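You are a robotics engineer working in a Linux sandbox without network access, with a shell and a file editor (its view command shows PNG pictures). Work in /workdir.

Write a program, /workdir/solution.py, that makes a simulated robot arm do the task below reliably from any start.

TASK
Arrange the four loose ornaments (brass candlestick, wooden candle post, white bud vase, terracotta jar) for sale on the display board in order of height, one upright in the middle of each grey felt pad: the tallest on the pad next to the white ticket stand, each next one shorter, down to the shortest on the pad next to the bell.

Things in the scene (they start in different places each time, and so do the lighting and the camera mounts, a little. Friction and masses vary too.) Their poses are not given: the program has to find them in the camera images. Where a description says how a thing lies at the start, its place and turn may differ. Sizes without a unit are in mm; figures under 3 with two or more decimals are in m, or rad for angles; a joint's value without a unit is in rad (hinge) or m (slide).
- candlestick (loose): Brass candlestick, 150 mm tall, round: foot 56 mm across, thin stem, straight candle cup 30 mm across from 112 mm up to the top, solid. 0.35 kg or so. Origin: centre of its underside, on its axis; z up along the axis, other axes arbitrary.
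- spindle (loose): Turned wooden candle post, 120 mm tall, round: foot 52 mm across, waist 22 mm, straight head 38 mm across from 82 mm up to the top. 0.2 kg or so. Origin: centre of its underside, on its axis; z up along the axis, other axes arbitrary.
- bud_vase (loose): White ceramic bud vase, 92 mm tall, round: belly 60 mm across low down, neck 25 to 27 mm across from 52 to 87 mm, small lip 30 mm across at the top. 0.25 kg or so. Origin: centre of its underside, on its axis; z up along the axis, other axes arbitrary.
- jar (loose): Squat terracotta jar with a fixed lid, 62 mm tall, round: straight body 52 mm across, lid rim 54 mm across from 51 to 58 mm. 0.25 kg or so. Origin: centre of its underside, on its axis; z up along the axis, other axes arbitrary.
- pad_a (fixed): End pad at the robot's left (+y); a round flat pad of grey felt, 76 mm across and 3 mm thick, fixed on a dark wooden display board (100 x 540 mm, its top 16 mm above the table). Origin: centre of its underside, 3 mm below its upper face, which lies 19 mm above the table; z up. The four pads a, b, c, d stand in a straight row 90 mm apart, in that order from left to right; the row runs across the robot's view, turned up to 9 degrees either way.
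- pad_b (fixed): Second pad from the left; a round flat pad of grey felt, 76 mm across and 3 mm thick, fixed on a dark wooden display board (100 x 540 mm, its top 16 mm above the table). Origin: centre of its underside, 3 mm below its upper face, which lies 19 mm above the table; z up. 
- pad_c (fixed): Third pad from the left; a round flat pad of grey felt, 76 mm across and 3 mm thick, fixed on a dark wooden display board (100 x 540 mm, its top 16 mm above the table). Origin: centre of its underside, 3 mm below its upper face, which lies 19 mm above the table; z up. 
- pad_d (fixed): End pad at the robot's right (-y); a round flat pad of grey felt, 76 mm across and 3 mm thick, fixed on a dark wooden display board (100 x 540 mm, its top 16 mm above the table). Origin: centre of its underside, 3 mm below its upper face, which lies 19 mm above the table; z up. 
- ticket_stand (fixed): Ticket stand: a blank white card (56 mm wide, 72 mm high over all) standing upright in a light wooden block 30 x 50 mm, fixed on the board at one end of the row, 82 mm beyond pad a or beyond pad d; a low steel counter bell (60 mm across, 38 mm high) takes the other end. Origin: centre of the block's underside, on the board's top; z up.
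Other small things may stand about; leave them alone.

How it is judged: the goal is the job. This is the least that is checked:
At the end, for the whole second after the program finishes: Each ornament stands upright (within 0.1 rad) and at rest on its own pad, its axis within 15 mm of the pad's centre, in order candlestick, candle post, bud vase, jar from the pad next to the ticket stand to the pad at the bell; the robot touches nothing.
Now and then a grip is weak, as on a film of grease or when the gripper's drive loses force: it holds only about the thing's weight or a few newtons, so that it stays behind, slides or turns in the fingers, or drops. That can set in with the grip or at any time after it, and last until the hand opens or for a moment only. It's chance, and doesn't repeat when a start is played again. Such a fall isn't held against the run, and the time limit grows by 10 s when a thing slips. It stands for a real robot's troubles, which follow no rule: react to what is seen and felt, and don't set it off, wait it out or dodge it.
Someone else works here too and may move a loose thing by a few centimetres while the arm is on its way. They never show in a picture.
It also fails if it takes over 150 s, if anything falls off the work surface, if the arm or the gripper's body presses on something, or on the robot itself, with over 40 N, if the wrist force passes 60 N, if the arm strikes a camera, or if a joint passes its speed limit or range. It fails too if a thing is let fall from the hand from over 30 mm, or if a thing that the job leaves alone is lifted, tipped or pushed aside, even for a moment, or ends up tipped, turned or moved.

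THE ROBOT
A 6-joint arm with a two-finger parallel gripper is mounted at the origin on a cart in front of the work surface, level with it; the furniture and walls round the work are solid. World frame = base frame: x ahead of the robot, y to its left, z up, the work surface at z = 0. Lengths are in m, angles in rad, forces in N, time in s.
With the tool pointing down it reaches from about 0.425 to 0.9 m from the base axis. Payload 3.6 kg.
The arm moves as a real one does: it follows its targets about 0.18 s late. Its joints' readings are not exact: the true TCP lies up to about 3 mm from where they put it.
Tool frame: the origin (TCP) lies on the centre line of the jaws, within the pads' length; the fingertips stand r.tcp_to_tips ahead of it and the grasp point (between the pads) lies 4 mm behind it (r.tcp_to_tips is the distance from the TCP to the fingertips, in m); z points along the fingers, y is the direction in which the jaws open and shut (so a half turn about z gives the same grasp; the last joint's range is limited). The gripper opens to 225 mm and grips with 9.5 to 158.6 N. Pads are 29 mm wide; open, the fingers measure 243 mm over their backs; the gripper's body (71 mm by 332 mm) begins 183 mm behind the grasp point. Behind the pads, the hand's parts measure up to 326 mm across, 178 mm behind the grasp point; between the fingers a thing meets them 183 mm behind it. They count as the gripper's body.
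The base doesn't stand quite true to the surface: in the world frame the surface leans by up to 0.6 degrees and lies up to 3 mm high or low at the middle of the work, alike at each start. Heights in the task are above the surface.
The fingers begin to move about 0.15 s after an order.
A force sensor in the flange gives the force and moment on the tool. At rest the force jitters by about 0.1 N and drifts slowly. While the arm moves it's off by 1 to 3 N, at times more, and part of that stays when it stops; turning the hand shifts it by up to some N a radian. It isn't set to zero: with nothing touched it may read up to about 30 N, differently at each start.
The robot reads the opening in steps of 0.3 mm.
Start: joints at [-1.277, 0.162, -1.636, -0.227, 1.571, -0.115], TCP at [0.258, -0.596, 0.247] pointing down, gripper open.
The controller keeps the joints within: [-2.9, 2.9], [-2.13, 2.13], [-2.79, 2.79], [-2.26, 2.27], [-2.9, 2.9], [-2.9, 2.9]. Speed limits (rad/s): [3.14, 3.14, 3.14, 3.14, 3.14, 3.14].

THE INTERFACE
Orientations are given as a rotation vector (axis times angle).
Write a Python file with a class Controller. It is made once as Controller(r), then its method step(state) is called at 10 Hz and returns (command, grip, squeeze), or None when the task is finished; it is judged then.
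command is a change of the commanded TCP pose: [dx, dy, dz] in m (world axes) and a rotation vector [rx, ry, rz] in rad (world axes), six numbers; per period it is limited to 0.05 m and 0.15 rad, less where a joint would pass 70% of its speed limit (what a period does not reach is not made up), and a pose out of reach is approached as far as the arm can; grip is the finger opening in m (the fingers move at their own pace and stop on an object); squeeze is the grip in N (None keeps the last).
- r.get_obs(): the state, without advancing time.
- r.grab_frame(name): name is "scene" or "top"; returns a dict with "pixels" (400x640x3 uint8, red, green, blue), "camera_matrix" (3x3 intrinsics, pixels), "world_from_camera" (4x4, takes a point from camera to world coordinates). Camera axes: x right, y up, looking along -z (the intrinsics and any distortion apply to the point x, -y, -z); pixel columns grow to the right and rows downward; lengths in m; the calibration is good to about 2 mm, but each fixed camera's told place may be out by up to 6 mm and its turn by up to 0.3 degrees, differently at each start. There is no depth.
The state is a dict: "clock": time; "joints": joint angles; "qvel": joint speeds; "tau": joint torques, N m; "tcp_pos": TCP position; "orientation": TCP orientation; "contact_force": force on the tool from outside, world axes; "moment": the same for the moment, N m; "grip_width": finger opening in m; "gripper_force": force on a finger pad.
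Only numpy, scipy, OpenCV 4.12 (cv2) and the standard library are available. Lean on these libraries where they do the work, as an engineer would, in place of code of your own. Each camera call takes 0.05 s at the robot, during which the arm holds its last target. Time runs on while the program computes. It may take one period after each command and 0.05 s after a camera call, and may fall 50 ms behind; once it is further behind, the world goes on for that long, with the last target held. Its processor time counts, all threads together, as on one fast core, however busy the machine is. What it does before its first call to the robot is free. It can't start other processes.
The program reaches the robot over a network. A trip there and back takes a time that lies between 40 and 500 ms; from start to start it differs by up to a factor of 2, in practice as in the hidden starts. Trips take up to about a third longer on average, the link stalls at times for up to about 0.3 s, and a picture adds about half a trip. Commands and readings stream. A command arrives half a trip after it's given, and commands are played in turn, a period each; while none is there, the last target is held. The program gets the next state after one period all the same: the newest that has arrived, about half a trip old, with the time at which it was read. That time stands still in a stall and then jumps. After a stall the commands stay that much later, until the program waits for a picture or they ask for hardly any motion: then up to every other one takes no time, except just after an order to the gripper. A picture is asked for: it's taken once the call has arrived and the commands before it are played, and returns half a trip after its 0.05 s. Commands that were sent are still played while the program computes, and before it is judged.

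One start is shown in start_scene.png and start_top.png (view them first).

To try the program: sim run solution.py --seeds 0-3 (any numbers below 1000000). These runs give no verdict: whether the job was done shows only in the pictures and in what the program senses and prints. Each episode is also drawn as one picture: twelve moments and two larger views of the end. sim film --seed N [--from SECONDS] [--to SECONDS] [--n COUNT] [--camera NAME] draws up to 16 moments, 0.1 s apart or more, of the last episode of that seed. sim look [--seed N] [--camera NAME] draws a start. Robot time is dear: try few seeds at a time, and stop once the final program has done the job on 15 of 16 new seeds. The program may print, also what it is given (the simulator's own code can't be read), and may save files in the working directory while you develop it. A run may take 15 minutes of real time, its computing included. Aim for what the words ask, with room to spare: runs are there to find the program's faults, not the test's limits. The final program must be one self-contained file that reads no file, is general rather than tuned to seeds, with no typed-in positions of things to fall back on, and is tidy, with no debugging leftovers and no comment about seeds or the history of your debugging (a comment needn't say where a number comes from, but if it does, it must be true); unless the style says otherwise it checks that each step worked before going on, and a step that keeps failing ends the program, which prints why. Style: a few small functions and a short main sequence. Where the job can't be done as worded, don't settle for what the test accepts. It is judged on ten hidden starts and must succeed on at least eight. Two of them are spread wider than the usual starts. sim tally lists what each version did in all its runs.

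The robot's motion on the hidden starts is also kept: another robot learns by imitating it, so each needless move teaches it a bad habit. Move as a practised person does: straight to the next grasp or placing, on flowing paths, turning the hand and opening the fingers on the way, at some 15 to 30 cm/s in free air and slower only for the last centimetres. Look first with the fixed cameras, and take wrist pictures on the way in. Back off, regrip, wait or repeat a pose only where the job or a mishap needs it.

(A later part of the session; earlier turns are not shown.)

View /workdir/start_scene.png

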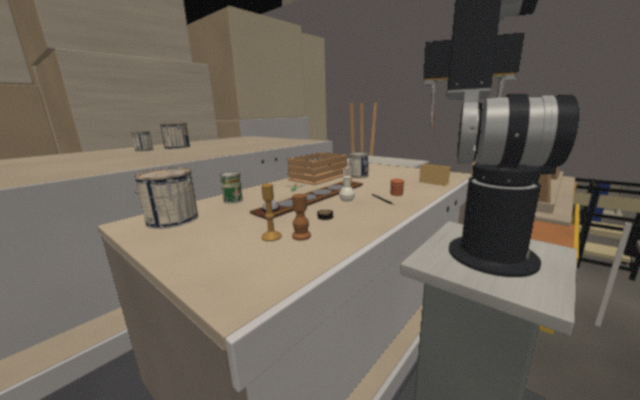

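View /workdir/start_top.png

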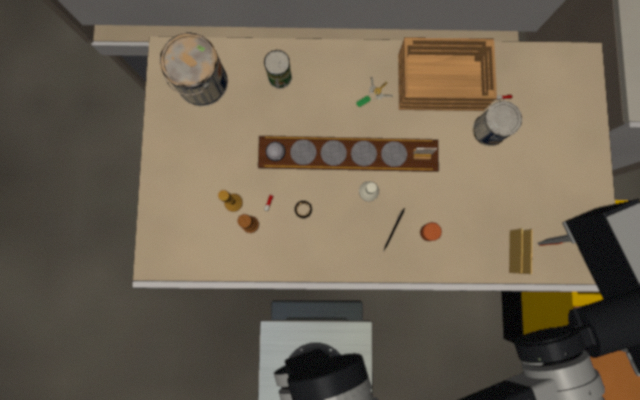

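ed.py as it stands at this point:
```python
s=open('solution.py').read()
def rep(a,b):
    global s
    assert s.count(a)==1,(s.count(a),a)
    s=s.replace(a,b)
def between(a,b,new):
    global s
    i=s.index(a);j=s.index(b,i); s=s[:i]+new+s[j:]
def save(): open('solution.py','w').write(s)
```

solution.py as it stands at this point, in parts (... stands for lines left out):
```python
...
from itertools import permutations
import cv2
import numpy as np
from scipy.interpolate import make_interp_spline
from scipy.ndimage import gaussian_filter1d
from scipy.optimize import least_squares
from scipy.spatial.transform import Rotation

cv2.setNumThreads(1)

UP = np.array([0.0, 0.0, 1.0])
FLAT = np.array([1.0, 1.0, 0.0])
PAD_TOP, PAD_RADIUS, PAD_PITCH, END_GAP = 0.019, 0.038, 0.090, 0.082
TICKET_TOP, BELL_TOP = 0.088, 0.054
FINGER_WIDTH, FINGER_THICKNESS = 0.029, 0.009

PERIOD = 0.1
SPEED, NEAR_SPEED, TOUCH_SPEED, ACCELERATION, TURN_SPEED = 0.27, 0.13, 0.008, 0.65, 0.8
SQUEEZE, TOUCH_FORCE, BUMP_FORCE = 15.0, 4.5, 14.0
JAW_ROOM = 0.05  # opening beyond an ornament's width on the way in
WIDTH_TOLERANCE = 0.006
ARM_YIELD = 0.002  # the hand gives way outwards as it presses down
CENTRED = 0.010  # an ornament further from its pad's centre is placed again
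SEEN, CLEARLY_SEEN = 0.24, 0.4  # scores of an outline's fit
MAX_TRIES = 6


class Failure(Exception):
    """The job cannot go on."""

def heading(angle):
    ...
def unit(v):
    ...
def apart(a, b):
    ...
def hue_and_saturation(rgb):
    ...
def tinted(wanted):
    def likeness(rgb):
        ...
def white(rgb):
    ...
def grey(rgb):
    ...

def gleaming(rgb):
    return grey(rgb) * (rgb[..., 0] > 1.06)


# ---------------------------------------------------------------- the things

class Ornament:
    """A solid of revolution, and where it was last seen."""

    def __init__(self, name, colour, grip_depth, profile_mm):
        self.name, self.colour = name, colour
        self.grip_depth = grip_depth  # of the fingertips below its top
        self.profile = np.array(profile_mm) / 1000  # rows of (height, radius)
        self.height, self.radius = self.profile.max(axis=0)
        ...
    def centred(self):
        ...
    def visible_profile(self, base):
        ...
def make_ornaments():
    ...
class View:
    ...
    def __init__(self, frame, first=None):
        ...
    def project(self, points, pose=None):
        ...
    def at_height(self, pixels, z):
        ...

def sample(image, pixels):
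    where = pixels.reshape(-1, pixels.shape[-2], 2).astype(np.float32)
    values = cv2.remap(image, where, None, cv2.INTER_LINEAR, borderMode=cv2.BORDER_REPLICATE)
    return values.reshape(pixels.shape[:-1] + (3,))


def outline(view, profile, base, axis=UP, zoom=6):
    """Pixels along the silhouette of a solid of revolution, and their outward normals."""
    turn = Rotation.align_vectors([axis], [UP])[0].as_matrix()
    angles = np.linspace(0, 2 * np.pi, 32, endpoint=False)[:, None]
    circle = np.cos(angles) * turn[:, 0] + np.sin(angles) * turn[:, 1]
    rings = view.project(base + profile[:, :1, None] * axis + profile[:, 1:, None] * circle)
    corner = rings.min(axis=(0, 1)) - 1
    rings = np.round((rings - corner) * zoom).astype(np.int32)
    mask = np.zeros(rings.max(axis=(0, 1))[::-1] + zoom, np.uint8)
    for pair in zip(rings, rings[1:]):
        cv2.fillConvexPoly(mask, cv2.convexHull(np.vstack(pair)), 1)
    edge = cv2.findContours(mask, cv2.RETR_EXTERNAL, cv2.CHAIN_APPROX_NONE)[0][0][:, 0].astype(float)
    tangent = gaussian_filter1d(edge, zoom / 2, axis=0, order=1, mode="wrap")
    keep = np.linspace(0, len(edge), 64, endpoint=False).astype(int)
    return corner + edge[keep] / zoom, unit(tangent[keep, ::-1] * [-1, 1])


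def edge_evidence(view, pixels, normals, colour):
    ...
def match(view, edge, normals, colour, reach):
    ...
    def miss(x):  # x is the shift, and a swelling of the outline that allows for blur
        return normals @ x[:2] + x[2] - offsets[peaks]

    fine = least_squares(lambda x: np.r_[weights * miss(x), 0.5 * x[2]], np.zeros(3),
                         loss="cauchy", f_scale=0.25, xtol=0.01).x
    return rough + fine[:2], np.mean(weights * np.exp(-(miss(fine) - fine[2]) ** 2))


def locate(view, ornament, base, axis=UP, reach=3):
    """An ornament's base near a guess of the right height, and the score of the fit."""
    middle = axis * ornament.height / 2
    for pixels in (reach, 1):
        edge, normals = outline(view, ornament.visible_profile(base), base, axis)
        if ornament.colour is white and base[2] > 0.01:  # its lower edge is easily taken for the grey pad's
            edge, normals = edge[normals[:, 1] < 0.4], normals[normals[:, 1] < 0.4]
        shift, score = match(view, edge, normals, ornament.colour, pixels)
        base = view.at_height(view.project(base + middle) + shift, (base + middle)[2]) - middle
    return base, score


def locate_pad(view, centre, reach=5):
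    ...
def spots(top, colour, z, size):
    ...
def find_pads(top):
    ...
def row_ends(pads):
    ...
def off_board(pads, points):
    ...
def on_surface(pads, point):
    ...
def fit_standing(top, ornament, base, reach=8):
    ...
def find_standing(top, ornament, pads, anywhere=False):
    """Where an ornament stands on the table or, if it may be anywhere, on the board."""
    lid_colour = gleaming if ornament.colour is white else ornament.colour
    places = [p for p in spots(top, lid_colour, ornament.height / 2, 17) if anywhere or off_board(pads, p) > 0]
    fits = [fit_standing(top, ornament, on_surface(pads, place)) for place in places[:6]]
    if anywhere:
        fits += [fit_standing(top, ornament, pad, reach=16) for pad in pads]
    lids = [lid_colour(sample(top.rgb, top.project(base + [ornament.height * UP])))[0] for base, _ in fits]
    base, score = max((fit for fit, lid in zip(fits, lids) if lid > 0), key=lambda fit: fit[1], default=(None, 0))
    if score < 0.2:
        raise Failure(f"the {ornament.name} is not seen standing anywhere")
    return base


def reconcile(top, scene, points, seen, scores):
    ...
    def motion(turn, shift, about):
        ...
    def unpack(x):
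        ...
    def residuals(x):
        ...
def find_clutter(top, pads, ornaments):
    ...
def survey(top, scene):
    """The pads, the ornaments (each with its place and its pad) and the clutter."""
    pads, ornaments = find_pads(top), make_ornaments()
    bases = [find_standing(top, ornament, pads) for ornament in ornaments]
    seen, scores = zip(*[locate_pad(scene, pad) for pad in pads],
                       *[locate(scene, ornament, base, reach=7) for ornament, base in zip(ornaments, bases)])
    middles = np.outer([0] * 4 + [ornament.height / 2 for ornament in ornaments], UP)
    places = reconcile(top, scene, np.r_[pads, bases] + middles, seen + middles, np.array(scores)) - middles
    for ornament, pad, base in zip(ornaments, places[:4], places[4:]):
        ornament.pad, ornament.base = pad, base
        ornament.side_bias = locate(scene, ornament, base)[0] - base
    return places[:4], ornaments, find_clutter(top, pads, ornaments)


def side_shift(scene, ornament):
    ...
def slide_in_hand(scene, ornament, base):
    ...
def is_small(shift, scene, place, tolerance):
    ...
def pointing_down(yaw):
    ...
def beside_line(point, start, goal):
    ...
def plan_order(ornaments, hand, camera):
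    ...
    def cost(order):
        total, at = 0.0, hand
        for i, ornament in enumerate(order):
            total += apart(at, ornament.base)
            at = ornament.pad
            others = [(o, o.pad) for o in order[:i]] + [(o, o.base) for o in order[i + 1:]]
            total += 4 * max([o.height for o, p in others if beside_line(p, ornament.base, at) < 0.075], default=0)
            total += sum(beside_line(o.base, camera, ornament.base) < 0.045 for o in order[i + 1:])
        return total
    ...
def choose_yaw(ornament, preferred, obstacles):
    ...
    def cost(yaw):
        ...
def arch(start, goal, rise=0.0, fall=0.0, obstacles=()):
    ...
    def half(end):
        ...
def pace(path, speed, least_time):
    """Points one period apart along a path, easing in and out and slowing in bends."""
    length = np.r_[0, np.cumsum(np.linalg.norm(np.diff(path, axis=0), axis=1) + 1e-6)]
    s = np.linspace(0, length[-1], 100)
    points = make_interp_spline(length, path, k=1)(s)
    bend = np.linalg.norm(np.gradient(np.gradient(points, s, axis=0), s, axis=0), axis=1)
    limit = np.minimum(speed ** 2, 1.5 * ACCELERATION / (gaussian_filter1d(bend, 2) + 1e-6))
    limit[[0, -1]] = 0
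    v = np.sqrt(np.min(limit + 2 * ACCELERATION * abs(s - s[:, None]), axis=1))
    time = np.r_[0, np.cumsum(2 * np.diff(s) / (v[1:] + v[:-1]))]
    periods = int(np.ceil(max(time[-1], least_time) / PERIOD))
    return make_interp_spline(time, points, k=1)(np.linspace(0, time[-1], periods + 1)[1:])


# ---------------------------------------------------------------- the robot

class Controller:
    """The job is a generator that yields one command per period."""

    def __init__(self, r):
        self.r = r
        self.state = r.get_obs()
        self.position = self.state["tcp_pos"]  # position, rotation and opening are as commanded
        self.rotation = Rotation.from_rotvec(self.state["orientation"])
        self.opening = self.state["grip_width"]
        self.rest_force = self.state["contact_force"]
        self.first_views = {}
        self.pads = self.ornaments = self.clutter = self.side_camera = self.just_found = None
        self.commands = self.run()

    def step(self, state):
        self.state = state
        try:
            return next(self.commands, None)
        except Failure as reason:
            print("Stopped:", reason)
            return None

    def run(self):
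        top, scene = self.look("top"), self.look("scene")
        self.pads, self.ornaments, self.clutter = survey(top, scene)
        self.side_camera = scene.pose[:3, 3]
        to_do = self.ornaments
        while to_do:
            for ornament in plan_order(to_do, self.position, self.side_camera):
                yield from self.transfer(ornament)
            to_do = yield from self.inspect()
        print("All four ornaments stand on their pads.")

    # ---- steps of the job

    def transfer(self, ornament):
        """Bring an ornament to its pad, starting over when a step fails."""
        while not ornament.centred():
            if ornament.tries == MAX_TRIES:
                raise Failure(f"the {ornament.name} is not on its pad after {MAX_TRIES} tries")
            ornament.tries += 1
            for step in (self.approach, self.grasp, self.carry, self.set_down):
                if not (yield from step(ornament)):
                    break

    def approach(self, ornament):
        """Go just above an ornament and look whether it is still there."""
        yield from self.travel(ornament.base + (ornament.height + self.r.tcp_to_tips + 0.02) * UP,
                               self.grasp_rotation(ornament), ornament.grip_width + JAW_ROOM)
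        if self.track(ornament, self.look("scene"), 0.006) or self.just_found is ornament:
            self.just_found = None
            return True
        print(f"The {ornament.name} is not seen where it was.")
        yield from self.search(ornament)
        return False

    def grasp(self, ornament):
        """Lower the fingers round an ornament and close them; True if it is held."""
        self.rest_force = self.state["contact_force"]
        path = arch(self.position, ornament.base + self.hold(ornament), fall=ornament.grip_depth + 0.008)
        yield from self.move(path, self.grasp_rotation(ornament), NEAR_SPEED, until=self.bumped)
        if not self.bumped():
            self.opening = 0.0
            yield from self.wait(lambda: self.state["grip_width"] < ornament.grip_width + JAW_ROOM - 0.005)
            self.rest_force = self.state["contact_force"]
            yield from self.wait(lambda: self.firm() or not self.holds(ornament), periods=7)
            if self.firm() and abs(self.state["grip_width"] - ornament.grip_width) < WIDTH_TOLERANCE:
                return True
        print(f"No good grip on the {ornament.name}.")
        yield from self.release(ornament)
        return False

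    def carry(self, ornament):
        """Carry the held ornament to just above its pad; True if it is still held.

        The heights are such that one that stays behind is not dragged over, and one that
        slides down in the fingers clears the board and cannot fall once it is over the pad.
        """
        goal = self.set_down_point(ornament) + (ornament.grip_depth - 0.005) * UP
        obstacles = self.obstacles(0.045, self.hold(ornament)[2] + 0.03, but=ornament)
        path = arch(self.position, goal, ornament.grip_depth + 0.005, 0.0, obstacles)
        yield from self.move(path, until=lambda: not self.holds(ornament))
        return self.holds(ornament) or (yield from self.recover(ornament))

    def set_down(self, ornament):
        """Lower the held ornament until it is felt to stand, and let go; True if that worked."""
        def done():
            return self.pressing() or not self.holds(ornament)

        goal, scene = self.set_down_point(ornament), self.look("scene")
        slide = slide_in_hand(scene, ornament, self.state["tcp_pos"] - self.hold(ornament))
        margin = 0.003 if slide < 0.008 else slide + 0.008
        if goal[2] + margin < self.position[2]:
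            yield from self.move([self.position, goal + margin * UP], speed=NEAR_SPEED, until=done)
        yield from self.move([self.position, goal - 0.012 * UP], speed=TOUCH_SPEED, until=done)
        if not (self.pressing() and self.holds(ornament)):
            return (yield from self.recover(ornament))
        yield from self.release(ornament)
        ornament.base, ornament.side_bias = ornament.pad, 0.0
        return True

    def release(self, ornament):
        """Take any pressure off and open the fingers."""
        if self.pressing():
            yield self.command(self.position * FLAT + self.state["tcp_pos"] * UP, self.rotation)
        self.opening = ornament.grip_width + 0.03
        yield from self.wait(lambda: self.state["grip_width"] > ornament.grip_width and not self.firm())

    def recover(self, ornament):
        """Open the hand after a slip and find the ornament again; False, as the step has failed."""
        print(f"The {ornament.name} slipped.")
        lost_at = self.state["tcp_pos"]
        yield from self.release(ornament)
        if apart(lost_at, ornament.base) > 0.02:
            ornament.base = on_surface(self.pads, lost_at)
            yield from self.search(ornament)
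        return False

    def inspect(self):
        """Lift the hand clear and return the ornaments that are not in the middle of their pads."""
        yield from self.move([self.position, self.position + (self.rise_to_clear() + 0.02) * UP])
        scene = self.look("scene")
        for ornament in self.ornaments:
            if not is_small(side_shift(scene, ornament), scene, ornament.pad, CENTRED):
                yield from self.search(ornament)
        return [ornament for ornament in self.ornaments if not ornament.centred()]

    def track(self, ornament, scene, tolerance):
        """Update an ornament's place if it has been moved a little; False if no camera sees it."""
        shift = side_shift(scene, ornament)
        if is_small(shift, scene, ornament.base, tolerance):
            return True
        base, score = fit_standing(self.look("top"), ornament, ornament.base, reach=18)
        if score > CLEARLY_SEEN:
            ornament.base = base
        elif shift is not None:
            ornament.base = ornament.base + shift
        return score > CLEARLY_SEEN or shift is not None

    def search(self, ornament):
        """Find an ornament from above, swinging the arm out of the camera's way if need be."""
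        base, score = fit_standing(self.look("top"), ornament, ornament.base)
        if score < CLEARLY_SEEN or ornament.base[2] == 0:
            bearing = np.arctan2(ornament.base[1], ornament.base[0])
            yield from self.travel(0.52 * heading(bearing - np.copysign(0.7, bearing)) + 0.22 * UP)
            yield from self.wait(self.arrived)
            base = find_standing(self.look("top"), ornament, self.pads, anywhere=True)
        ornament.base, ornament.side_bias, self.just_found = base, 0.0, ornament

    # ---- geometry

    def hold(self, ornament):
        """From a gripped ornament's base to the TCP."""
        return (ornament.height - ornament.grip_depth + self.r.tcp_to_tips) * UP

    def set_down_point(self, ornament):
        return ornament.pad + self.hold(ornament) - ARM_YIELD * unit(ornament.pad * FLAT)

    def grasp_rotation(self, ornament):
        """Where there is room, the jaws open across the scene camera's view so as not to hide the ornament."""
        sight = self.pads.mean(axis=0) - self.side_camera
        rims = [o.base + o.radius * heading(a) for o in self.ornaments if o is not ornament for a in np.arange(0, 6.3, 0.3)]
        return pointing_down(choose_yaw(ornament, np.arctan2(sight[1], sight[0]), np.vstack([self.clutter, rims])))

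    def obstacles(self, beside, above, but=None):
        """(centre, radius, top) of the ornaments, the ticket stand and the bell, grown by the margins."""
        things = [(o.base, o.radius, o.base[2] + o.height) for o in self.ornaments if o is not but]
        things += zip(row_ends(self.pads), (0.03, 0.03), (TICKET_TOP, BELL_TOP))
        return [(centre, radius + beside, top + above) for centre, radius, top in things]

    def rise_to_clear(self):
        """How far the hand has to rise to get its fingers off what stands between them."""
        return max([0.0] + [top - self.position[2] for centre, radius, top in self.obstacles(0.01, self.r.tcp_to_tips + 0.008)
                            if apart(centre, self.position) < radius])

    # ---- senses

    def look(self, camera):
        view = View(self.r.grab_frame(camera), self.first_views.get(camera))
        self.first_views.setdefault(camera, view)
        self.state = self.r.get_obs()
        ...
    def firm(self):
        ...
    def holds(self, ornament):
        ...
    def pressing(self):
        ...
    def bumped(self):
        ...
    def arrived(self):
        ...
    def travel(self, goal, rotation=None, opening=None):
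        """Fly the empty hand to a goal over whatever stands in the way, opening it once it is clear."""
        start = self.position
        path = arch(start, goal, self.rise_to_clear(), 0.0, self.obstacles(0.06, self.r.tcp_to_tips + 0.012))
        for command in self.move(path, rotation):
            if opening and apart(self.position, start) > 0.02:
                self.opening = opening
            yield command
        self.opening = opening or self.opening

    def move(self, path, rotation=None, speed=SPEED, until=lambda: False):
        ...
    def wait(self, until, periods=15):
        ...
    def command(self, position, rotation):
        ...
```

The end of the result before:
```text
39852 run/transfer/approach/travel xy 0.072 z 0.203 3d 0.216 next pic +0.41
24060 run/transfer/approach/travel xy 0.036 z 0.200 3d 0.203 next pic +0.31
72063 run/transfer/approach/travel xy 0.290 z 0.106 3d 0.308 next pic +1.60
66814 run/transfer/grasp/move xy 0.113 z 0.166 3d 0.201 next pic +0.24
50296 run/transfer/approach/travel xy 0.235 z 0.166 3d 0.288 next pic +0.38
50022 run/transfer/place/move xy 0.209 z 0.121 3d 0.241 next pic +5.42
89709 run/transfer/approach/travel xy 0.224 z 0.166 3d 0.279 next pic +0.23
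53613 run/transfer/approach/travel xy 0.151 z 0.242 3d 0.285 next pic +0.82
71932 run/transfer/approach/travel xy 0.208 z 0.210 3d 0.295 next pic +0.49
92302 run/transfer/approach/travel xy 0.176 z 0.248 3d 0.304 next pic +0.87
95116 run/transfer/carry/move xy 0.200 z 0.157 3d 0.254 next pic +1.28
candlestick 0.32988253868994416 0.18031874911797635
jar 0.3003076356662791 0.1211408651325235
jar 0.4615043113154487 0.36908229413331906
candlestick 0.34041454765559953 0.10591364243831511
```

```bash
cd /workdir; python3 - <<'E'
from ed import *
between("    def approach(","    def grasp(",'''    def approach(self, ornament):
        """Go just above an ornament and look whether anything has been moved; True if it can be grasped."""
        yield from self.travel(ornament.base + (ornament.height + self.r.tcp_to_tips + 0.02) * UP,
                               self.grasp_rotation(ornament), ornament.grip_width + JAW_ROOM)
        scene = self.look("scene")
        for other in self.ornaments:
            if other is not ornament and not other.centred() and side_shift(scene, other) is not None:
                self.track(other, scene, 1.5 * UNMOVED)
        if self.track(ornament, scene, UNMOVED) or self.just_found is ornament:
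            self.just_found = None
            return True
        print(f"The {ornament.name} is not seen where it was.")
        yield from self.search(ornament)
        return False

''')
rep("SEEN, CLEARLY_SEEN =","UNMOVED = 0.006  # a smaller shift in the picture is taken for noise\nSEEN, CLEARLY_SEEN =")
rep('''            base = find_standing(self.look("top"), ornament, self.pads, anywhere=True)
''','''            base, score = find_standing(self.look("top"), ornament, self.pads, anywhere=True)
            if score < 0.5 and score + locate(self.look("scene"), ornament, base)[1] < 0.68:
                raise Failure(f"the {ornament.name} seems to have fallen over, and cannot be picked up lying")
''')
rep('standing anywhere")\n    return base','standing anywhere")\n    return base, score')
rep("if it may be anywhere, on the board.","if it may be anywhere, on the board; and the score.")
rep("find_standing(top, ornament, pads) for","find_standing(top, ornament, pads)[0] for")
rep('''        things = [(o.base, o.radius, o.base[2] + o.height) for o in self.ornaments if o is not but]
''','''        def leeway(ornament):  # one that is still far off may be moved while the hand is on its way
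            return 0.02 * (not ornament.centred() and apart(ornament.base, self.position) > 0.15)

        things = [(o.base, o.radius + leeway(o), o.base[2] + o.height) for o in self.ornaments if o is not but]
''')
rep("at) < 0.075]","at) < 0.08]")
# only upright things are fitted
rep("def outline(view, profile, base, axis=UP, zoom=6):","def outline(view, profile, base, zoom=6):")
rep("silhouette of a solid","silhouette of an upright solid")
between("    turn = Rotation.align_vectors","    corner = ",'''    rings = view.project(base + profile[:, :1, None] * UP + profile[:, 1:, None] * CIRCLE)
''')
rep("FLAT = np.array([1.0, 1.0, 0.0])\n","FLAT = np.array([1.0, 1.0, 0.0])\nCIRCLE = np.array([(np.cos(a), np.sin(a), 0.0) for a in np.linspace(0, 2 * np.pi, 32, endpoint=False)])\n\n")
rep("base, axis=UP, reach=3","base, reach=3");rep("middle = axis *","middle = UP *");rep("(base), base, axis)","(base), base)")
between("        rims = [","    def obstacles(",'''        rims = [centre + radius * CIRCLE for centre, radius, _ in self.obstacles(0, 0, but=ornament, leeway=0)]
        return pointing_down(choose_yaw(ornament, np.arctan2(sight[1], sight[0]), np.vstack([self.clutter, *rims])))

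''')
between("    def obstacles(","    # ---- senses",'''    def obstacles(self, beside, above, but=None, leeway=0.0):
        """(centre, radius, top) of the ornaments, the ticket stand and the bell, grown by the margins.

        The leeway is for far-off loose ornaments, which may be moved while the hand is on its way.
        """
        things = [(end, 0.03, top) for end, top in zip(row_ends(self.pads), (TICKET_TOP, BELL_TOP))]
        for o in self.ornaments:
            if o is not but:
                may_move = not o.centred() and apart(o.base, self.position) > 0.15
                things.append((o.base, o.radius + leeway * may_move, o.base[2] + o.height))
        return [(centre, radius + beside, top + above) for centre, radius, top in things]

    def rise_to_clear(self):
        """How far the hand has to rise to get its fingers off what stands between them."""
        things = self.obstacles(0.01, self.r.tcp_to_tips + 0.008)
        tops = [top for centre, radius, top in things if apart(centre, self.position) < radius]
        return max([self.position[2], *tops]) - self.position[2]

''')
rep("but=ornament, leeway=0)","but=ornament)")
rep("+ 0.03, but=ornament)","+ 0.03, but=ornament, leeway=0.02)")
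rep("        path = arch(start, goal, self.rise_to_clear(), 0.0, self.obstacles(0.06, self.r.tcp_to_tips + 0.012))\n        for command in self.move(path, rotation):",
"        obstacles = self.obstacles(0.056, self.r.tcp_to_tips + 0.012, leeway=0.025)\n        for command in self.move(arch(start, goal, self.rise_to_clear(), 0.0, obstacles), rotation):")
rep("margin = 0.003 if slide < 0.008 else slide + 0.008","margin = 0.004 if slide < 0.008 else slide + 0.01")
rep("class Ornament:\n    \"\"\"A solid of revolution, and where it was last seen.\"\"\"","class Ornament:\n    \"\"\"A solid of revolution, where its base was last seen, and the pad it belongs on.\"\"\"")
save()
E
cat solution.py; awk 'length>120' solution.py; sim run solution.py --seeds 3
```

```text
"""Stand four ornaments on the display board's pads, tallest next to the ticket stand."""
from itertools import permutations

import cv2
import numpy as np
from scipy.interpolate import make_interp_spline
from scipy.ndimage import gaussian_filter1d
from scipy.optimize import least_squares
from scipy.spatial.transform import Rotation

cv2.setNumThreads(1)

UP = np.array([0.0, 0.0, 1.0])
FLAT = np.array([1.0, 1.0, 0.0])
CIRCLE = np.array([(np.cos(a), np.sin(a), 0.0) for a in np.linspace(0, 2 * np.pi, 32, endpoint=False)])

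PAD_TOP, PAD_RADIUS, PAD_PITCH, END_GAP = 0.019, 0.038, 0.090, 0.082
TICKET_TOP, BELL_TOP = 0.088, 0.054
FINGER_WIDTH, FINGER_THICKNESS = 0.029, 0.009

PERIOD = 0.1
SPEED, NEAR_SPEED, TOUCH_SPEED, ACCELERATION, TURN_SPEED = 0.27, 0.13, 0.008, 0.65, 0.8
SQUEEZE, TOUCH_FORCE, BUMP_FORCE = 15.0, 4.5, 14.0
JAW_ROOM = 0.05  # opening beyond an ornament's width on the way in
WIDTH_TOLERANCE = 0.006
ARM_YIELD = 0.002  # the hand gives way outwards as it presses down
CENTRED = 0.010  # an ornament further from its pad's centre is placed again
UNMOVED = 0.006  # a smaller shift in the picture is taken for noise
SEEN, CLEARLY_SEEN = 0.24, 0.4  # scores of an outline's fit
MAX_TRIES = 6


class Failure(Exception):
    """The job cannot go on."""


def heading(angle):
    return np.array([np.cos(angle), np.sin(angle), 0.0])


def unit(v):
    return v / np.linalg.norm(v, axis=-1, keepdims=True)


def apart(a, b):
    """Horizontal distance."""
    return np.linalg.norm((a - b)[..., :2], axis=-1)


# ---------------------------------------------------------------- colours
# Each gives a likeness from 0 to 1 for colours scaled so that the table is (1, 1, 1).

def hue_and_saturation(rgb):
    red, green, blue = np.moveaxis(rgb * np.float32([1.1, 1.0, 0.87]), -1, 0)  # the table is beige
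    return np.arctan2(green - blue, red - green), 3 * np.hypot(green - blue, red - green) / (red + green + blue)


def tinted(wanted):
    def likeness(rgb):
        hue, saturation = hue_and_saturation(rgb)
        return np.clip((saturation - 0.2) / 0.08, 0, 1) * np.clip(2 - np.abs(hue - wanted) / 0.12, 0, 1)
    return likeness


def white(rgb):
    pale = np.clip((0.32 - hue_and_saturation(rgb)[1]) / 0.08, 0, 1) * (rgb[..., 1] > 0.35)
    return pale * np.clip(np.abs(rgb - 1).max(axis=-1) / 0.08, 0.7, 1)


def grey(rgb):
    return np.clip((rgb[..., 2] / rgb[..., 0] - 1.03) / 0.06, 0, 1) * (rgb[..., 1] > 0.35)


def gleaming(rgb):
    return grey(rgb) * (rgb[..., 0] > 1.06)


# ---------------------------------------------------------------- the things

class Ornament:
    """A solid of revolution, where its base was last seen, and the pad it belongs on."""

    def __init__(self, name, colour, grip_depth, profile_mm):
        self.name, self.colour = name, colour
        self.grip_depth = grip_depth  # of the fingertips below its top
        self.profile = np.array(profile_mm) / 1000  # rows of (height, radius)
        self.height, self.radius = self.profile.max(axis=0)
        self.grip_width = 2 * self.profile[self.profile[:, 0] > self.height - grip_depth, 1].max()
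        self.base = self.pad = None
        self.side_bias = 0.0  # where the scene camera put it, less where it is
        self.tries = 0

    def centred(self):
        return apart(self.base, self.pad) < CENTRED

    def visible_profile(self, base):
        """On the board, the shaded lowest millimetres blend into the felt."""
        return np.maximum(self.profile, (0.0035 * (base[2] > 0.01), 0))


def make_ornaments():
    """The ornaments, tallest first."""
    return [
        Ornament("candlestick", tinted(1.03), 0.045,
                 [(0, 27), (5, 28), (17, 8), (56, 7), (62, 12), (68, 7), (104, 7), (112, 15), (150, 15)]),
        Ornament("candle post", tinted(0.68), 0.042,
                 [(0, 25), (8, 26), (15, 18), (41, 22), (50, 19), (63, 11), (72, 11), (82, 19), (120, 19)]),
        Ornament("bud vase", white, 0.034,
                 [(0, 20), (8, 26), (22, 30), (38, 25), (52, 13.5), (87, 12.5), (89, 15), (92, 15)]),
        Ornament("jar", tinted(0.46), 0.040,
                 [(0, 24), (4, 26), (50, 26), (51, 27), (58, 27), (62, 25.5)]),
    ]


# ---------------------------------------------------------------- pictures

class View:
    """A picture and its camera's geometry; a later picture takes over the first one's adjustments."""

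    def __init__(self, frame, first=None):
        self.matrix = frame["camera_matrix"]
        self.pose = first.pose if first else frame["world_from_camera"]
        pixels = frame["pixels"].astype(np.float32) + 1
        surface = np.mgrid[0.28:0.55:15j, -0.45:0.45:25j, 0:0:1j].reshape(3, -1).T
        self.table = first.table if first else np.median(sample(pixels, self.project(surface)), axis=0)
        self.rgb = pixels / self.table

    def project(self, points, pose=None):
        pose = self.pose if pose is None else pose
        rays = ((points - pose[:3, 3]) @ pose[:3, :3] * [1, -1, -1]) @ self.matrix.T
        return rays[..., :2] / rays[..., 2:]

    def at_height(self, pixels, z):
        rays = (np.insert(pixels, 2, 1, axis=-1) @ np.linalg.inv(self.matrix).T * [1, -1, -1]) @ self.pose[:3, :3].T
        return self.pose[:3, 3] + rays * (z - self.pose[2, 3]) / rays[..., 2:]


def sample(image, pixels):
    where = pixels.reshape(-1, pixels.shape[-2], 2).astype(np.float32)
    values = cv2.remap(image, where, None, cv2.INTER_LINEAR, borderMode=cv2.BORDER_REPLICATE)
    return values.reshape(pixels.shape[:-1] + (3,))


def outline(view, profile, base, zoom=6):
    """Pixels along the silhouette of an upright solid of revolution, and their outward normals."""
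    rings = view.project(base + profile[:, :1, None] * UP + profile[:, 1:, None] * CIRCLE)
    corner = rings.min(axis=(0, 1)) - 1
    rings = np.round((rings - corner) * zoom).astype(np.int32)
    mask = np.zeros(rings.max(axis=(0, 1))[::-1] + zoom, np.uint8)
    for pair in zip(rings, rings[1:]):
        cv2.fillConvexPoly(mask, cv2.convexHull(np.vstack(pair)), 1)
    edge = cv2.findContours(mask, cv2.RETR_EXTERNAL, cv2.CHAIN_APPROX_NONE)[0][0][:, 0].astype(float)
    tangent = gaussian_filter1d(edge, zoom / 2, axis=0, order=1, mode="wrap")
    keep = np.linspace(0, len(edge), 64, endpoint=False).astype(int)
    return corner + edge[keep] / zoom, unit(tangent[keep, ::-1] * [-1, 1])


def edge_evidence(view, pixels, normals, colour):
    """The colour step across outline pixels, and how much each looks like the rim of a thing of that colour."""
    step = sample(view.rgb, pixels - normals) - sample(view.rgb, pixels + normals)
    contrast = np.linalg.norm(step - 0.6 * step.mean(axis=-1, keepdims=True), axis=-1)
    return contrast, colour(sample(view.rgb, pixels - 1.5 * normals)) * contrast / (contrast + 0.06)


def match(view, edge, normals, colour, reach):
    """The shift, within reach (pixels), that best lays an outline on the picture, and its score."""
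    across, down = np.ceil(np.broadcast_to(reach, 2))
    shifts = np.mgrid[-across:across + 1, -down:down + 1].reshape(2, -1).T
    rough = shifts[np.argmax(edge_evidence(view, shifts[:, None] + edge, normals, colour)[1].sum(axis=1))]
    offsets = np.linspace(-2.5, 2.5, 41)
    contrast, evidence = edge_evidence(view, rough + edge + offsets[:, None, None] * normals, normals, colour)
    peaks = gaussian_filter1d(contrast, 3, axis=0).argmax(axis=0)
    weights = evidence[peaks, np.arange(len(edge))]

    def miss(x):  # x is the shift, and a swelling of the outline that allows for blur
        return normals @ x[:2] + x[2] - offsets[peaks]

    fine = least_squares(lambda x: np.r_[weights * miss(x), 0.5 * x[2]], np.zeros(3),
                         loss="cauchy", f_scale=0.25, xtol=0.01).x
    return rough + fine[:2], np.mean(weights * np.exp(-(miss(fine) - fine[2]) ** 2))


def locate(view, ornament, base, reach=3):
    """An ornament's base near a guess of the right height, and the score of the fit."""
    middle = UP * ornament.height / 2
    for pixels in (reach, 1):
        edge, normals = outline(view, ornament.visible_profile(base), base)
        if ornament.colour is white and base[2] > 0.01:  # its lower edge is easily taken for the grey pad's
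            edge, normals = edge[normals[:, 1] < 0.4], normals[normals[:, 1] < 0.4]
        shift, score = match(view, edge, normals, ornament.colour, pixels)
        base = view.at_height(view.project(base + middle) + shift, (base + middle)[2]) - middle
    return base, score


def locate_pad(view, centre, reach=5):
    """A pad's centre near a guess, and the score of the fit."""
    felt = np.array([(-0.003, PAD_RADIUS), (0, PAD_RADIUS)])
    shift, score = match(view, *outline(view, felt, centre), grey, reach)
    return view.at_height(view.project(centre) + shift, centre[2]), score


def spots(top, colour, z, size):
    """Places within reach, at height z, of the spots of a colour (size in pixels), the clearest first."""
    mask = colour(top.rgb).astype(np.float32)
    response = cv2.GaussianBlur(mask, None, size / 4) - cv2.GaussianBlur(mask, None, size / 2)
    peaks = (response == cv2.dilate(response, np.ones((size, size)))) & (response > 0.12)
    places = top.at_height(np.argwhere(peaks)[np.argsort(-response[peaks]), ::-1], z)
    return [p for p in places if p[0] > 0.15 and np.hypot(p[0], p[1]) < 0.9]


def find_pads(top):
    """The pads' centres, starting at the ticket stand."""
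    discs = [locate_pad(top, p) for p in spots(top, grey, PAD_TOP, 27)[:10]]
    rows = [np.linspace(a, d, 4) for (a, _), (d, _) in permutations(discs, 2)
            if abs(apart(a, d) - 3 * PAD_PITCH) < 0.006]
    if not rows:
        raise Failure("the row of pads is not in view")
    pads = max(rows, key=lambda row: sum(score for p, score in discs if apart(row, p).min() < 0.005))
    patch = np.mgrid[-0.018:0.018:9j, -0.018:0.018:9j, 0.012:0.012:1j].reshape(3, -1).T
    wood = [tinted(0.9)(sample(top.rgb, top.project(end + patch))).mean() for end in row_ends(pads)]
    return pads if wood[0] > wood[1] else pads[::-1]


def row_ends(pads):
    """Where the ticket stand and the bell are."""
    along = unit(pads[3] - pads[0])
    return pads[0] - END_GAP * along, pads[3] + END_GAP * along


def off_board(pads, points):
    """How far points lie outside the board's rectangle."""
    along = unit(pads[3] - pads[0])
    offset = points - pads.mean(axis=0)
    return np.maximum(abs(offset @ along) - 0.27, abs(offset @ np.cross(UP, along)) - 0.05)


def on_surface(pads, point):
    """The place under a point, on the table or on the board."""
    return point * FLAT + (off_board(pads, point) < 0) * PAD_TOP * UP


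def fit_standing(top, ornament, base, reach=8):
    """Like locate, from above: both the silhouette and the flat top have to fit."""
    lid = ornament.profile[-1] - [(0.001, 0), (0, 0)]
    for pixels in (reach, 1):
        parts = [outline(top, profile, base) for profile in (ornament.visible_profile(base), lid)]
        shift, score = match(top, *np.concatenate(parts, axis=1), ornament.colour, pixels)
        base = top.at_height(top.project(base) + shift, base[2])
    return base, score


def find_standing(top, ornament, pads, anywhere=False):
    """Where an ornament stands on the table or, if it may be anywhere, on the board; and the score."""
    lid_colour = gleaming if ornament.colour is white else ornament.colour
    places = [p for p in spots(top, lid_colour, ornament.height / 2, 17) if anywhere or off_board(pads, p) > 0]
    fits = [fit_standing(top, ornament, on_surface(pads, place)) for place in places[:6]]
    if anywhere:
        fits += [fit_standing(top, ornament, pad, reach=16) for pad in pads]
    lids = [lid_colour(sample(top.rgb, top.project(base + [ornament.height * UP])))[0] for base, _ in fits]
    base, score = max((fit for fit, lid in zip(fits, lids) if lid > 0), key=lambda fit: fit[1], default=(None, 0))
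    if score < 0.2:
        raise Failure(f"the {ornament.name} is not seen standing anywhere")
    return base, score


def reconcile(top, scene, points, seen, scores):
    """Adjust both cameras within their tolerances until they agree; returns the points, adjusted too.

    points and seen are the same places according to the top and the scene camera. The table's
    slight lean is taken into the camera poses, so that heights are then measured from its surface.
    """
    in_top, in_scene = top.project(points), scene.project(seen)

    def motion(turn, shift, about):
        matrix = np.eye(4)
        matrix[:3, :3] = Rotation.from_rotvec(turn).as_matrix()
        matrix[:3, 3] = shift + about - matrix[:3, :3] @ about
        return matrix

    def unpack(x):
        lean = motion(0.004 * x[12:15] * FLAT, 0.002 * x[14] * UP, points.mean(axis=0))
        poses = [lean @ motion(0.002 * error[:3], 0.003 * error[3:], view.pose[:3, 3]) @ view.pose
                 for view, error in ((top, x[:6]), (scene, x[6:12]))]
        return *poses, points + np.insert(x[15:].reshape(-1, 2), 2, 0, axis=1) / 1000

    def residuals(x):
        top_pose, scene_pose, places = unpack(x)
        top_miss = (top.project(places, top_pose) - in_top) / 0.25
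        scene_miss = (scene.project(places, scene_pose) - in_scene) * scores[:, None] ** 2 / 0.12
        return np.r_[x[:15], top_miss.ravel(), np.arcsinh(scene_miss.ravel())]

    top.pose, scene.pose, places = unpack(least_squares(residuals, np.zeros(15 + 2 * len(points)), method="lm").x)
    return places


def find_clutter(top, pads, ornaments):
    """Points on the table that are covered by things to be left alone."""
    covered = np.abs(top.rgb - 1).max(axis=-1) > 0.25
    points = top.at_height(np.argwhere(covered[::2, ::2])[:, ::-1] * 2, 0.01)
    keep = (off_board(pads, points) > 0.02) & (apart(points, pads.mean(axis=0)) < 0.8)
    for ornament in ornaments:
        for height, radius in ornament.profile:
            keep &= apart(points, top.at_height(top.project(ornament.base + height * UP), 0.01)) > radius + 0.01
    return points[keep]


def survey(top, scene):
    """The pads, the ornaments (each with its place and its pad) and the clutter."""
    pads, ornaments = find_pads(top), make_ornaments()
    bases = [find_standing(top, ornament, pads)[0] for ornament in ornaments]
    seen, scores = zip(*[locate_pad(scene, pad) for pad in pads],
                       *[locate(scene, ornament, base, reach=7) for ornament, base in zip(ornaments, bases)])
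    middles = np.outer([0] * 4 + [ornament.height / 2 for ornament in ornaments], UP)
    places = reconcile(top, scene, np.r_[pads, bases] + middles, seen + middles, np.array(scores)) - middles
    for ornament, pad, base in zip(ornaments, places[:4], places[4:]):
        ornament.pad, ornament.base = pad, base
        ornament.side_bias = locate(scene, ornament, base)[0] - base
    return places[:4], ornaments, find_clutter(top, pads, ornaments)


def side_shift(scene, ornament):
    """How far the scene camera finds an ornament from its known place; None if it is not seen."""
< truncated lines 323-369 >
...est to the preferred one that keeps the open fingers clear of the obstacle points."""
    reach = (ornament.grip_width + JAW_ROOM) / 2 + FINGER_THICKNESS
    offsets = obstacles - ornament.base

    def cost(yaw):
        gaps = np.maximum(abs(offsets @ heading(yaw)) - FINGER_WIDTH / 2, abs(offsets @ heading(yaw + np.pi / 2)) - reach)
        return abs(yaw - preferred) - 200 * gaps.min(initial=0.012)
    return min(preferred + np.linspace(-1.5, 1.5, 21), key=cost)


def arch(start, goal, rise=0.0, fall=0.0, obstacles=()):
    """A rounded path that begins with a plumb rise, ends with a plumb fall and clears (centre, radius, top)s."""
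    first, last = start + rise * UP, goal + fall * UP
    tops = [top for centre, radius, top in obstacles if beside_line(centre, start, goal) < radius]
    crown = min(0.025, apart(start, goal) / 4)
    height = max(first[2] + min(rise, crown), max([last[2], *tops]) + crown)
    crest = (start + goal) / 2 * FLAT + height * UP
    t = np.linspace(0, 1, 40, endpoint=False)[:, None]

    def half(end):
        """A parabola from above the end up to the crest."""
        level = (end + t ** 2 * (crest - end)) * FLAT + height * UP
        sag = height - end[2]
        for centre, radius, top in obstacles:
            sag = np.min((height - top) / (1 - t[apart(level, centre) < radius]) ** 2, initial=sag)
        return level - max(sag, 0) * (1 - t) ** 2 * UP
    return np.vstack([start, half(first), crest, half(last)[::-1], goal])


def pace(path, speed, least_time):
    """Points one period apart along a path, easing in and out and slowing in bends."""
    length = np.r_[0, np.cumsum(np.linalg.norm(np.diff(path, axis=0), axis=1) + 1e-6)]
    s = np.linspace(0, length[-1], 100)
    points = make_interp_spline(length, path, k=1)(s)
    bend = np.linalg.norm(np.gradient(np.gradient(points, s, axis=0), s, axis=0), axis=1)
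    limit = np.minimum(speed ** 2, 1.5 * ACCELERATION / (gaussian_filter1d(bend, 2) + 1e-6))
    limit[[0, -1]] = 0
    v = np.sqrt(np.min(limit + 2 * ACCELERATION * abs(s - s[:, None]), axis=1))
    time = np.r_[0, np.cumsum(2 * np.diff(s) / (v[1:] + v[:-1]))]
    periods = int(np.ceil(max(time[-1], least_time) / PERIOD))
    return make_interp_spline(time, points, k=1)(np.linspace(0, time[-1], periods + 1)[1:])


# ---------------------------------------------------------------- the robot

class Controller:
    """The job is a generator that yields one command per period."""

    def __init__(self, r):
        self.r = r
        self.state = r.get_obs()
        self.position = self.state["tcp_pos"]  # position, rotation and opening are as commanded
        self.rotation = Rotation.from_rotvec(self.state["orientation"])
        self.opening = self.state["grip_width"]
        self.rest_force = self.state["contact_force"]
        self.first_views = {}
        self.pads = self.ornaments = self.clutter = self.side_camera = self.just_found = None
        self.commands = self.run()

    def step(self, state):
        self.state = state
        try:
            return next(self.commands, None)
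        except Failure as reason:
            print("Stopped:", reason)
            return None

    def run(self):
        top, scene = self.look("top"), self.look("scene")
        self.pads, self.ornaments, self.clutter = survey(top, scene)
        self.side_camera = scene.pose[:3, 3]
        to_do = self.ornaments
        while to_do:
            for ornament in plan_order(to_do, self.position, self.side_camera):
                yield from self.transfer(ornament)
            to_do = yield from self.inspect()
        print("All four ornaments stand on their pads.")

    # ---- steps of the job

    def transfer(self, ornament):
        """Bring an ornament to its pad, starting over when a step fails."""
        while not ornament.centred():
            if ornament.tries == MAX_TRIES:
                raise Failure(f"the {ornament.name} is not on its pad after {MAX_TRIES} tries")
            ornament.tries += 1
            for step in (self.approach, self.grasp, self.carry, self.set_down):
                if not (yield from step(ornament)):
                    break

    def approach(self, ornament):
        """Go just above an ornament and look whether anything has been moved; True if it can be grasped."""
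        yield from self.travel(ornament.base + (ornament.height + self.r.tcp_to_tips + 0.02) * UP,
                               self.grasp_rotation(ornament), ornament.grip_width + JAW_ROOM)
        scene = self.look("scene")
        for other in self.ornaments:
            if other is not ornament and not other.centred() and side_shift(scene, other) is not None:
                self.track(other, scene, 1.5 * UNMOVED)
        if self.track(ornament, scene, UNMOVED) or self.just_found is ornament:
            self.just_found = None
            return True
        print(f"The {ornament.name} is not seen where it was.")
        yield from self.search(ornament)
        return False

    def grasp(self, ornament):
        """Lower the fingers round an ornament and close them; True if it is held."""
        self.rest_force = self.state["contact_force"]
        path = arch(self.position, ornament.base + self.hold(ornament), fall=ornament.grip_depth + 0.008)
        yield from self.move(path, self.grasp_rotation(ornament), NEAR_SPEED, until=self.bumped)
        if not self.bumped():
            self.opening = 0.0
            yield from self.wait(lambda: self.state["grip_width"] < ornament.grip_width + JAW_ROOM - 0.005)
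            self.rest_force = self.state["contact_force"]
            yield from self.wait(lambda: self.firm() or not self.holds(ornament), periods=7)
            if self.firm() and abs(self.state["grip_width"] - ornament.grip_width) < WIDTH_TOLERANCE:
                return True
        print(f"No good grip on the {ornament.name}.")
        yield from self.release(ornament)
        return False

    def carry(self, ornament):
        """Carry the held ornament to just above its pad; True if it is still held.

        The heights are such that one that stays behind is not dragged over, and one that
        slides down in the fingers clears the board and cannot fall once it is over the pad.
        """
        goal = self.set_down_point(ornament) + (ornament.grip_depth - 0.005) * UP
        obstacles = self.obstacles(0.045, self.hold(ornament)[2] + 0.03, but=ornament, leeway=0.02)
        path = arch(self.position, goal, ornament.grip_depth + 0.005, 0.0, obstacles)
        yield from self.move(path, until=lambda: not self.holds(ornament))
        return self.holds(ornament) or (yield from self.recover(ornament))

    def set_down(self, ornament):
        """Lower the held ornament until it is felt to stand, and let go; True if that worked."""
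        def done():
            return self.pressing() or not self.holds(ornament)

        goal, scene = self.set_down_point(ornament), self.look("scene")
        slide = slide_in_hand(scene, ornament, self.state["tcp_pos"] - self.hold(ornament))
        margin = 0.004 if slide < 0.008 else slide + 0.01
        if goal[2] + margin < self.position[2]:
            yield from self.move([self.position, goal + margin * UP], speed=NEAR_SPEED, until=done)
        yield from self.move([self.position, goal - 0.012 * UP], speed=TOUCH_SPEED, until=done)
        if not (self.pressing() and self.holds(ornament)):
            return (yield from self.recover(ornament))
        yield from self.release(ornament)
        ornament.base, ornament.side_bias = ornament.pad, 0.0
        return True

    def release(self, ornament):
        """Take any pressure off and open the fingers."""
        if self.pressing():
            yield self.command(self.position * FLAT + self.state["tcp_pos"] * UP, self.rotation)
        self.opening = ornament.grip_width + 0.03
        yield from self.wait(lambda: self.state["grip_width"] > ornament.grip_width and not self.firm())

    def recover(self, ornament):
        """Open the hand after a slip and find the ornament again; False, as the step has failed."""
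        print(f"The {ornament.name} slipped.")
        lost_at = self.state["tcp_pos"]
        yield from self.release(ornament)
        if apart(lost_at, ornament.base) > 0.02:
            ornament.base = on_surface(self.pads, lost_at)
            yield from self.search(ornament)
        return False

    def inspect(self):
        """Lift the hand clear and return the ornaments that are not in the middle of their pads."""
        yield from self.move([self.position, self.position + (self.rise_to_clear() + 0.02) * UP])
        scene = self.look("scene")
        for ornament in self.ornaments:
            if not is_small(side_shift(scene, ornament), scene, ornament.pad, CENTRED):
                yield from self.search(ornament)
        return [ornament for ornament in self.ornaments if not ornament.centred()]

    def track(self, ornament, scene, tolerance):
        """Update an ornament's place if it has been moved a little; False if no camera sees it."""
        shift = side_shift(scene, ornament)
        if is_small(shift, scene, ornament.base, tolerance):
            return True
        base, score = fit_standing(self.look("top"), ornament, ornament.base, reach=18)
        if score > CLEARLY_SEEN:
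            ornament.base = base
        elif shift is not None:
            ornament.base = ornament.base + shift
        return score > CLEARLY_SEEN or shift is not None

    def search(self, ornament):
        """Find an ornament from above, swinging the arm out of the camera's way if need be."""
        base, score = fit_standing(self.look("top"), ornament, ornament.base)
        if score < CLEARLY_SEEN or ornament.base[2] == 0:
            bearing = np.arctan2(ornament.base[1], ornament.base[0])
            yield from self.travel(0.52 * heading(bearing - np.copysign(0.7, bearing)) + 0.22 * UP)
            yield from self.wait(self.arrived)
            base, score = find_standing(self.look("top"), ornament, self.pads, anywhere=True)
            if score < 0.5 and score + locate(self.look("scene"), ornament, base)[1] < 0.68:
                raise Failure(f"the {ornament.name} seems to have fallen over, and cannot be picked up lying")
        ornament.base, ornament.side_bias, self.just_found = base, 0.0, ornament

    # ---- geometry

    def hold(self, ornament):
        """From a gripped ornament's base to the TCP."""
        return (ornament.height - ornament.grip_depth + self.r.tcp_to_tips) * UP

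    def set_down_point(self, ornament):
        return ornament.pad + self.hold(ornament) - ARM_YIELD * unit(ornament.pad * FLAT)

    def grasp_rotation(self, ornament):
        """Where there is room, the jaws open across the scene camera's view so as not to hide the ornament."""
        sight = self.pads.mean(axis=0) - self.side_camera
        rims = [centre + radius * CIRCLE for centre, radius, _ in self.obstacles(0, 0, but=ornament)]
        return pointing_down(choose_yaw(ornament, np.arctan2(sight[1], sight[0]), np.vstack([self.clutter, *rims])))

    def obstacles(self, beside, above, but=None, leeway=0.0):
        """(centre, radius, top) of the ornaments, the ticket stand and the bell, grown by the margins.

        The leeway is for far-off loose ornaments, which may be moved while the hand is on its way.
        """
        things = [(end, 0.03, top) for end, top in zip(row_ends(self.pads), (TICKET_TOP, BELL_TOP))]
        for o in self.ornaments:
            if o is not but:
                may_move = not o.centred() and apart(o.base, self.position) > 0.15
                things.append((o.base, o.radius + leeway * may_move, o.base[2] + o.height))
        return [(centre, radius + beside, top + above) for centre, radius, top in things]

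    def rise_to_clear(self):
        """How far the hand has to rise to get its fingers off what stands between them."""
        things = self.obstacles(0.01, self.r.tcp_to_tips + 0.008)
        tops = [top for centre, radius, top in things if apart(centre, self.position) < radius]
        return max([self.position[2], *tops]) - self.position[2]

    # ---- senses

    def look(self, camera):
        view = View(self.r.grab_frame(camera), self.first_views.get(camera))
        self.first_views.setdefault(camera, view)
        self.state = self.r.get_obs()
        return view

    def firm(self):
        return self.state["gripper_force"] > 0.94 * SQUEEZE

    def holds(self, ornament):
        return self.state["grip_width"] > ornament.grip_width - 1.5 * WIDTH_TOLERANCE

    def pressing(self):
        return self.state["contact_force"][2] - self.rest_force[2] > TOUCH_FORCE

    def bumped(self):
        return np.linalg.norm(self.state["contact_force"] - self.rest_force) > BUMP_FORCE

    def arrived(self):
        return np.linalg.norm(self.state["tcp_pos"] - self.position) < 0.003

    # ---- motion

    def travel(self, goal, rotation=None, opening=None):
        """Fly the empty hand to a goal over whatever stands in the way, opening it once it is clear."""
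        start = self.position
        obstacles = self.obstacles(0.056, self.r.tcp_to_tips + 0.012, leeway=0.025)
        for command in self.move(arch(start, goal, self.rise_to_clear(), 0.0, obstacles), rotation):
            if opening and apart(self.position, start) > 0.02:
                self.opening = opening
            yield command
        self.opening = opening or self.opening

    def move(self, path, rotation=None, speed=SPEED, until=lambda: False):
        """Follow a path, turning the hand on the way."""
        start = self.rotation
        turn = np.zeros(3) if rotation is None else (rotation * start.inv()).as_rotvec()
        points = pace(np.array(path), speed, np.linalg.norm(turn) / TURN_SPEED)
        for point, t in zip(points, np.linspace(0, 1, len(points) + 1)[1:]):
            if until():
                return
            yield self.command(point, Rotation.from_rotvec(turn * t * t * (3 - 2 * t)) * start)

    def wait(self, until, periods=15):
        for _ in range(periods):
            if until():
                return
            yield self.command(self.position, self.rotation)

    def command(self, position, rotation):
        change = np.r_[position - self.position, (rotation * self.rotation.inv()).as_rotvec()]
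        self.position, self.rotation = position, rotation
        return change, self.opening, SQUEEZE
        gaps = np.maximum(abs(offsets @ heading(yaw)) - FINGER_WIDTH / 2, abs(offsets @ heading(yaw + np.pi / 2)) - reach)
seed 3: ran (36.08 s, 0.58 s of it while the program computed)
  peaks (forces smoothed over 0.04 s; joint_speed as a share of its limit): {'wrist_N': 26.31, 'joint_speed': 0.3}; upsets: ['candlestick was moved 25 mm at 12.5 s']
  printed:
    The candle post slipped.
    All four ornaments stand on their pads.
seed 3 drawn, picture: /workdir/pics/film_73_3.png
1 run
```

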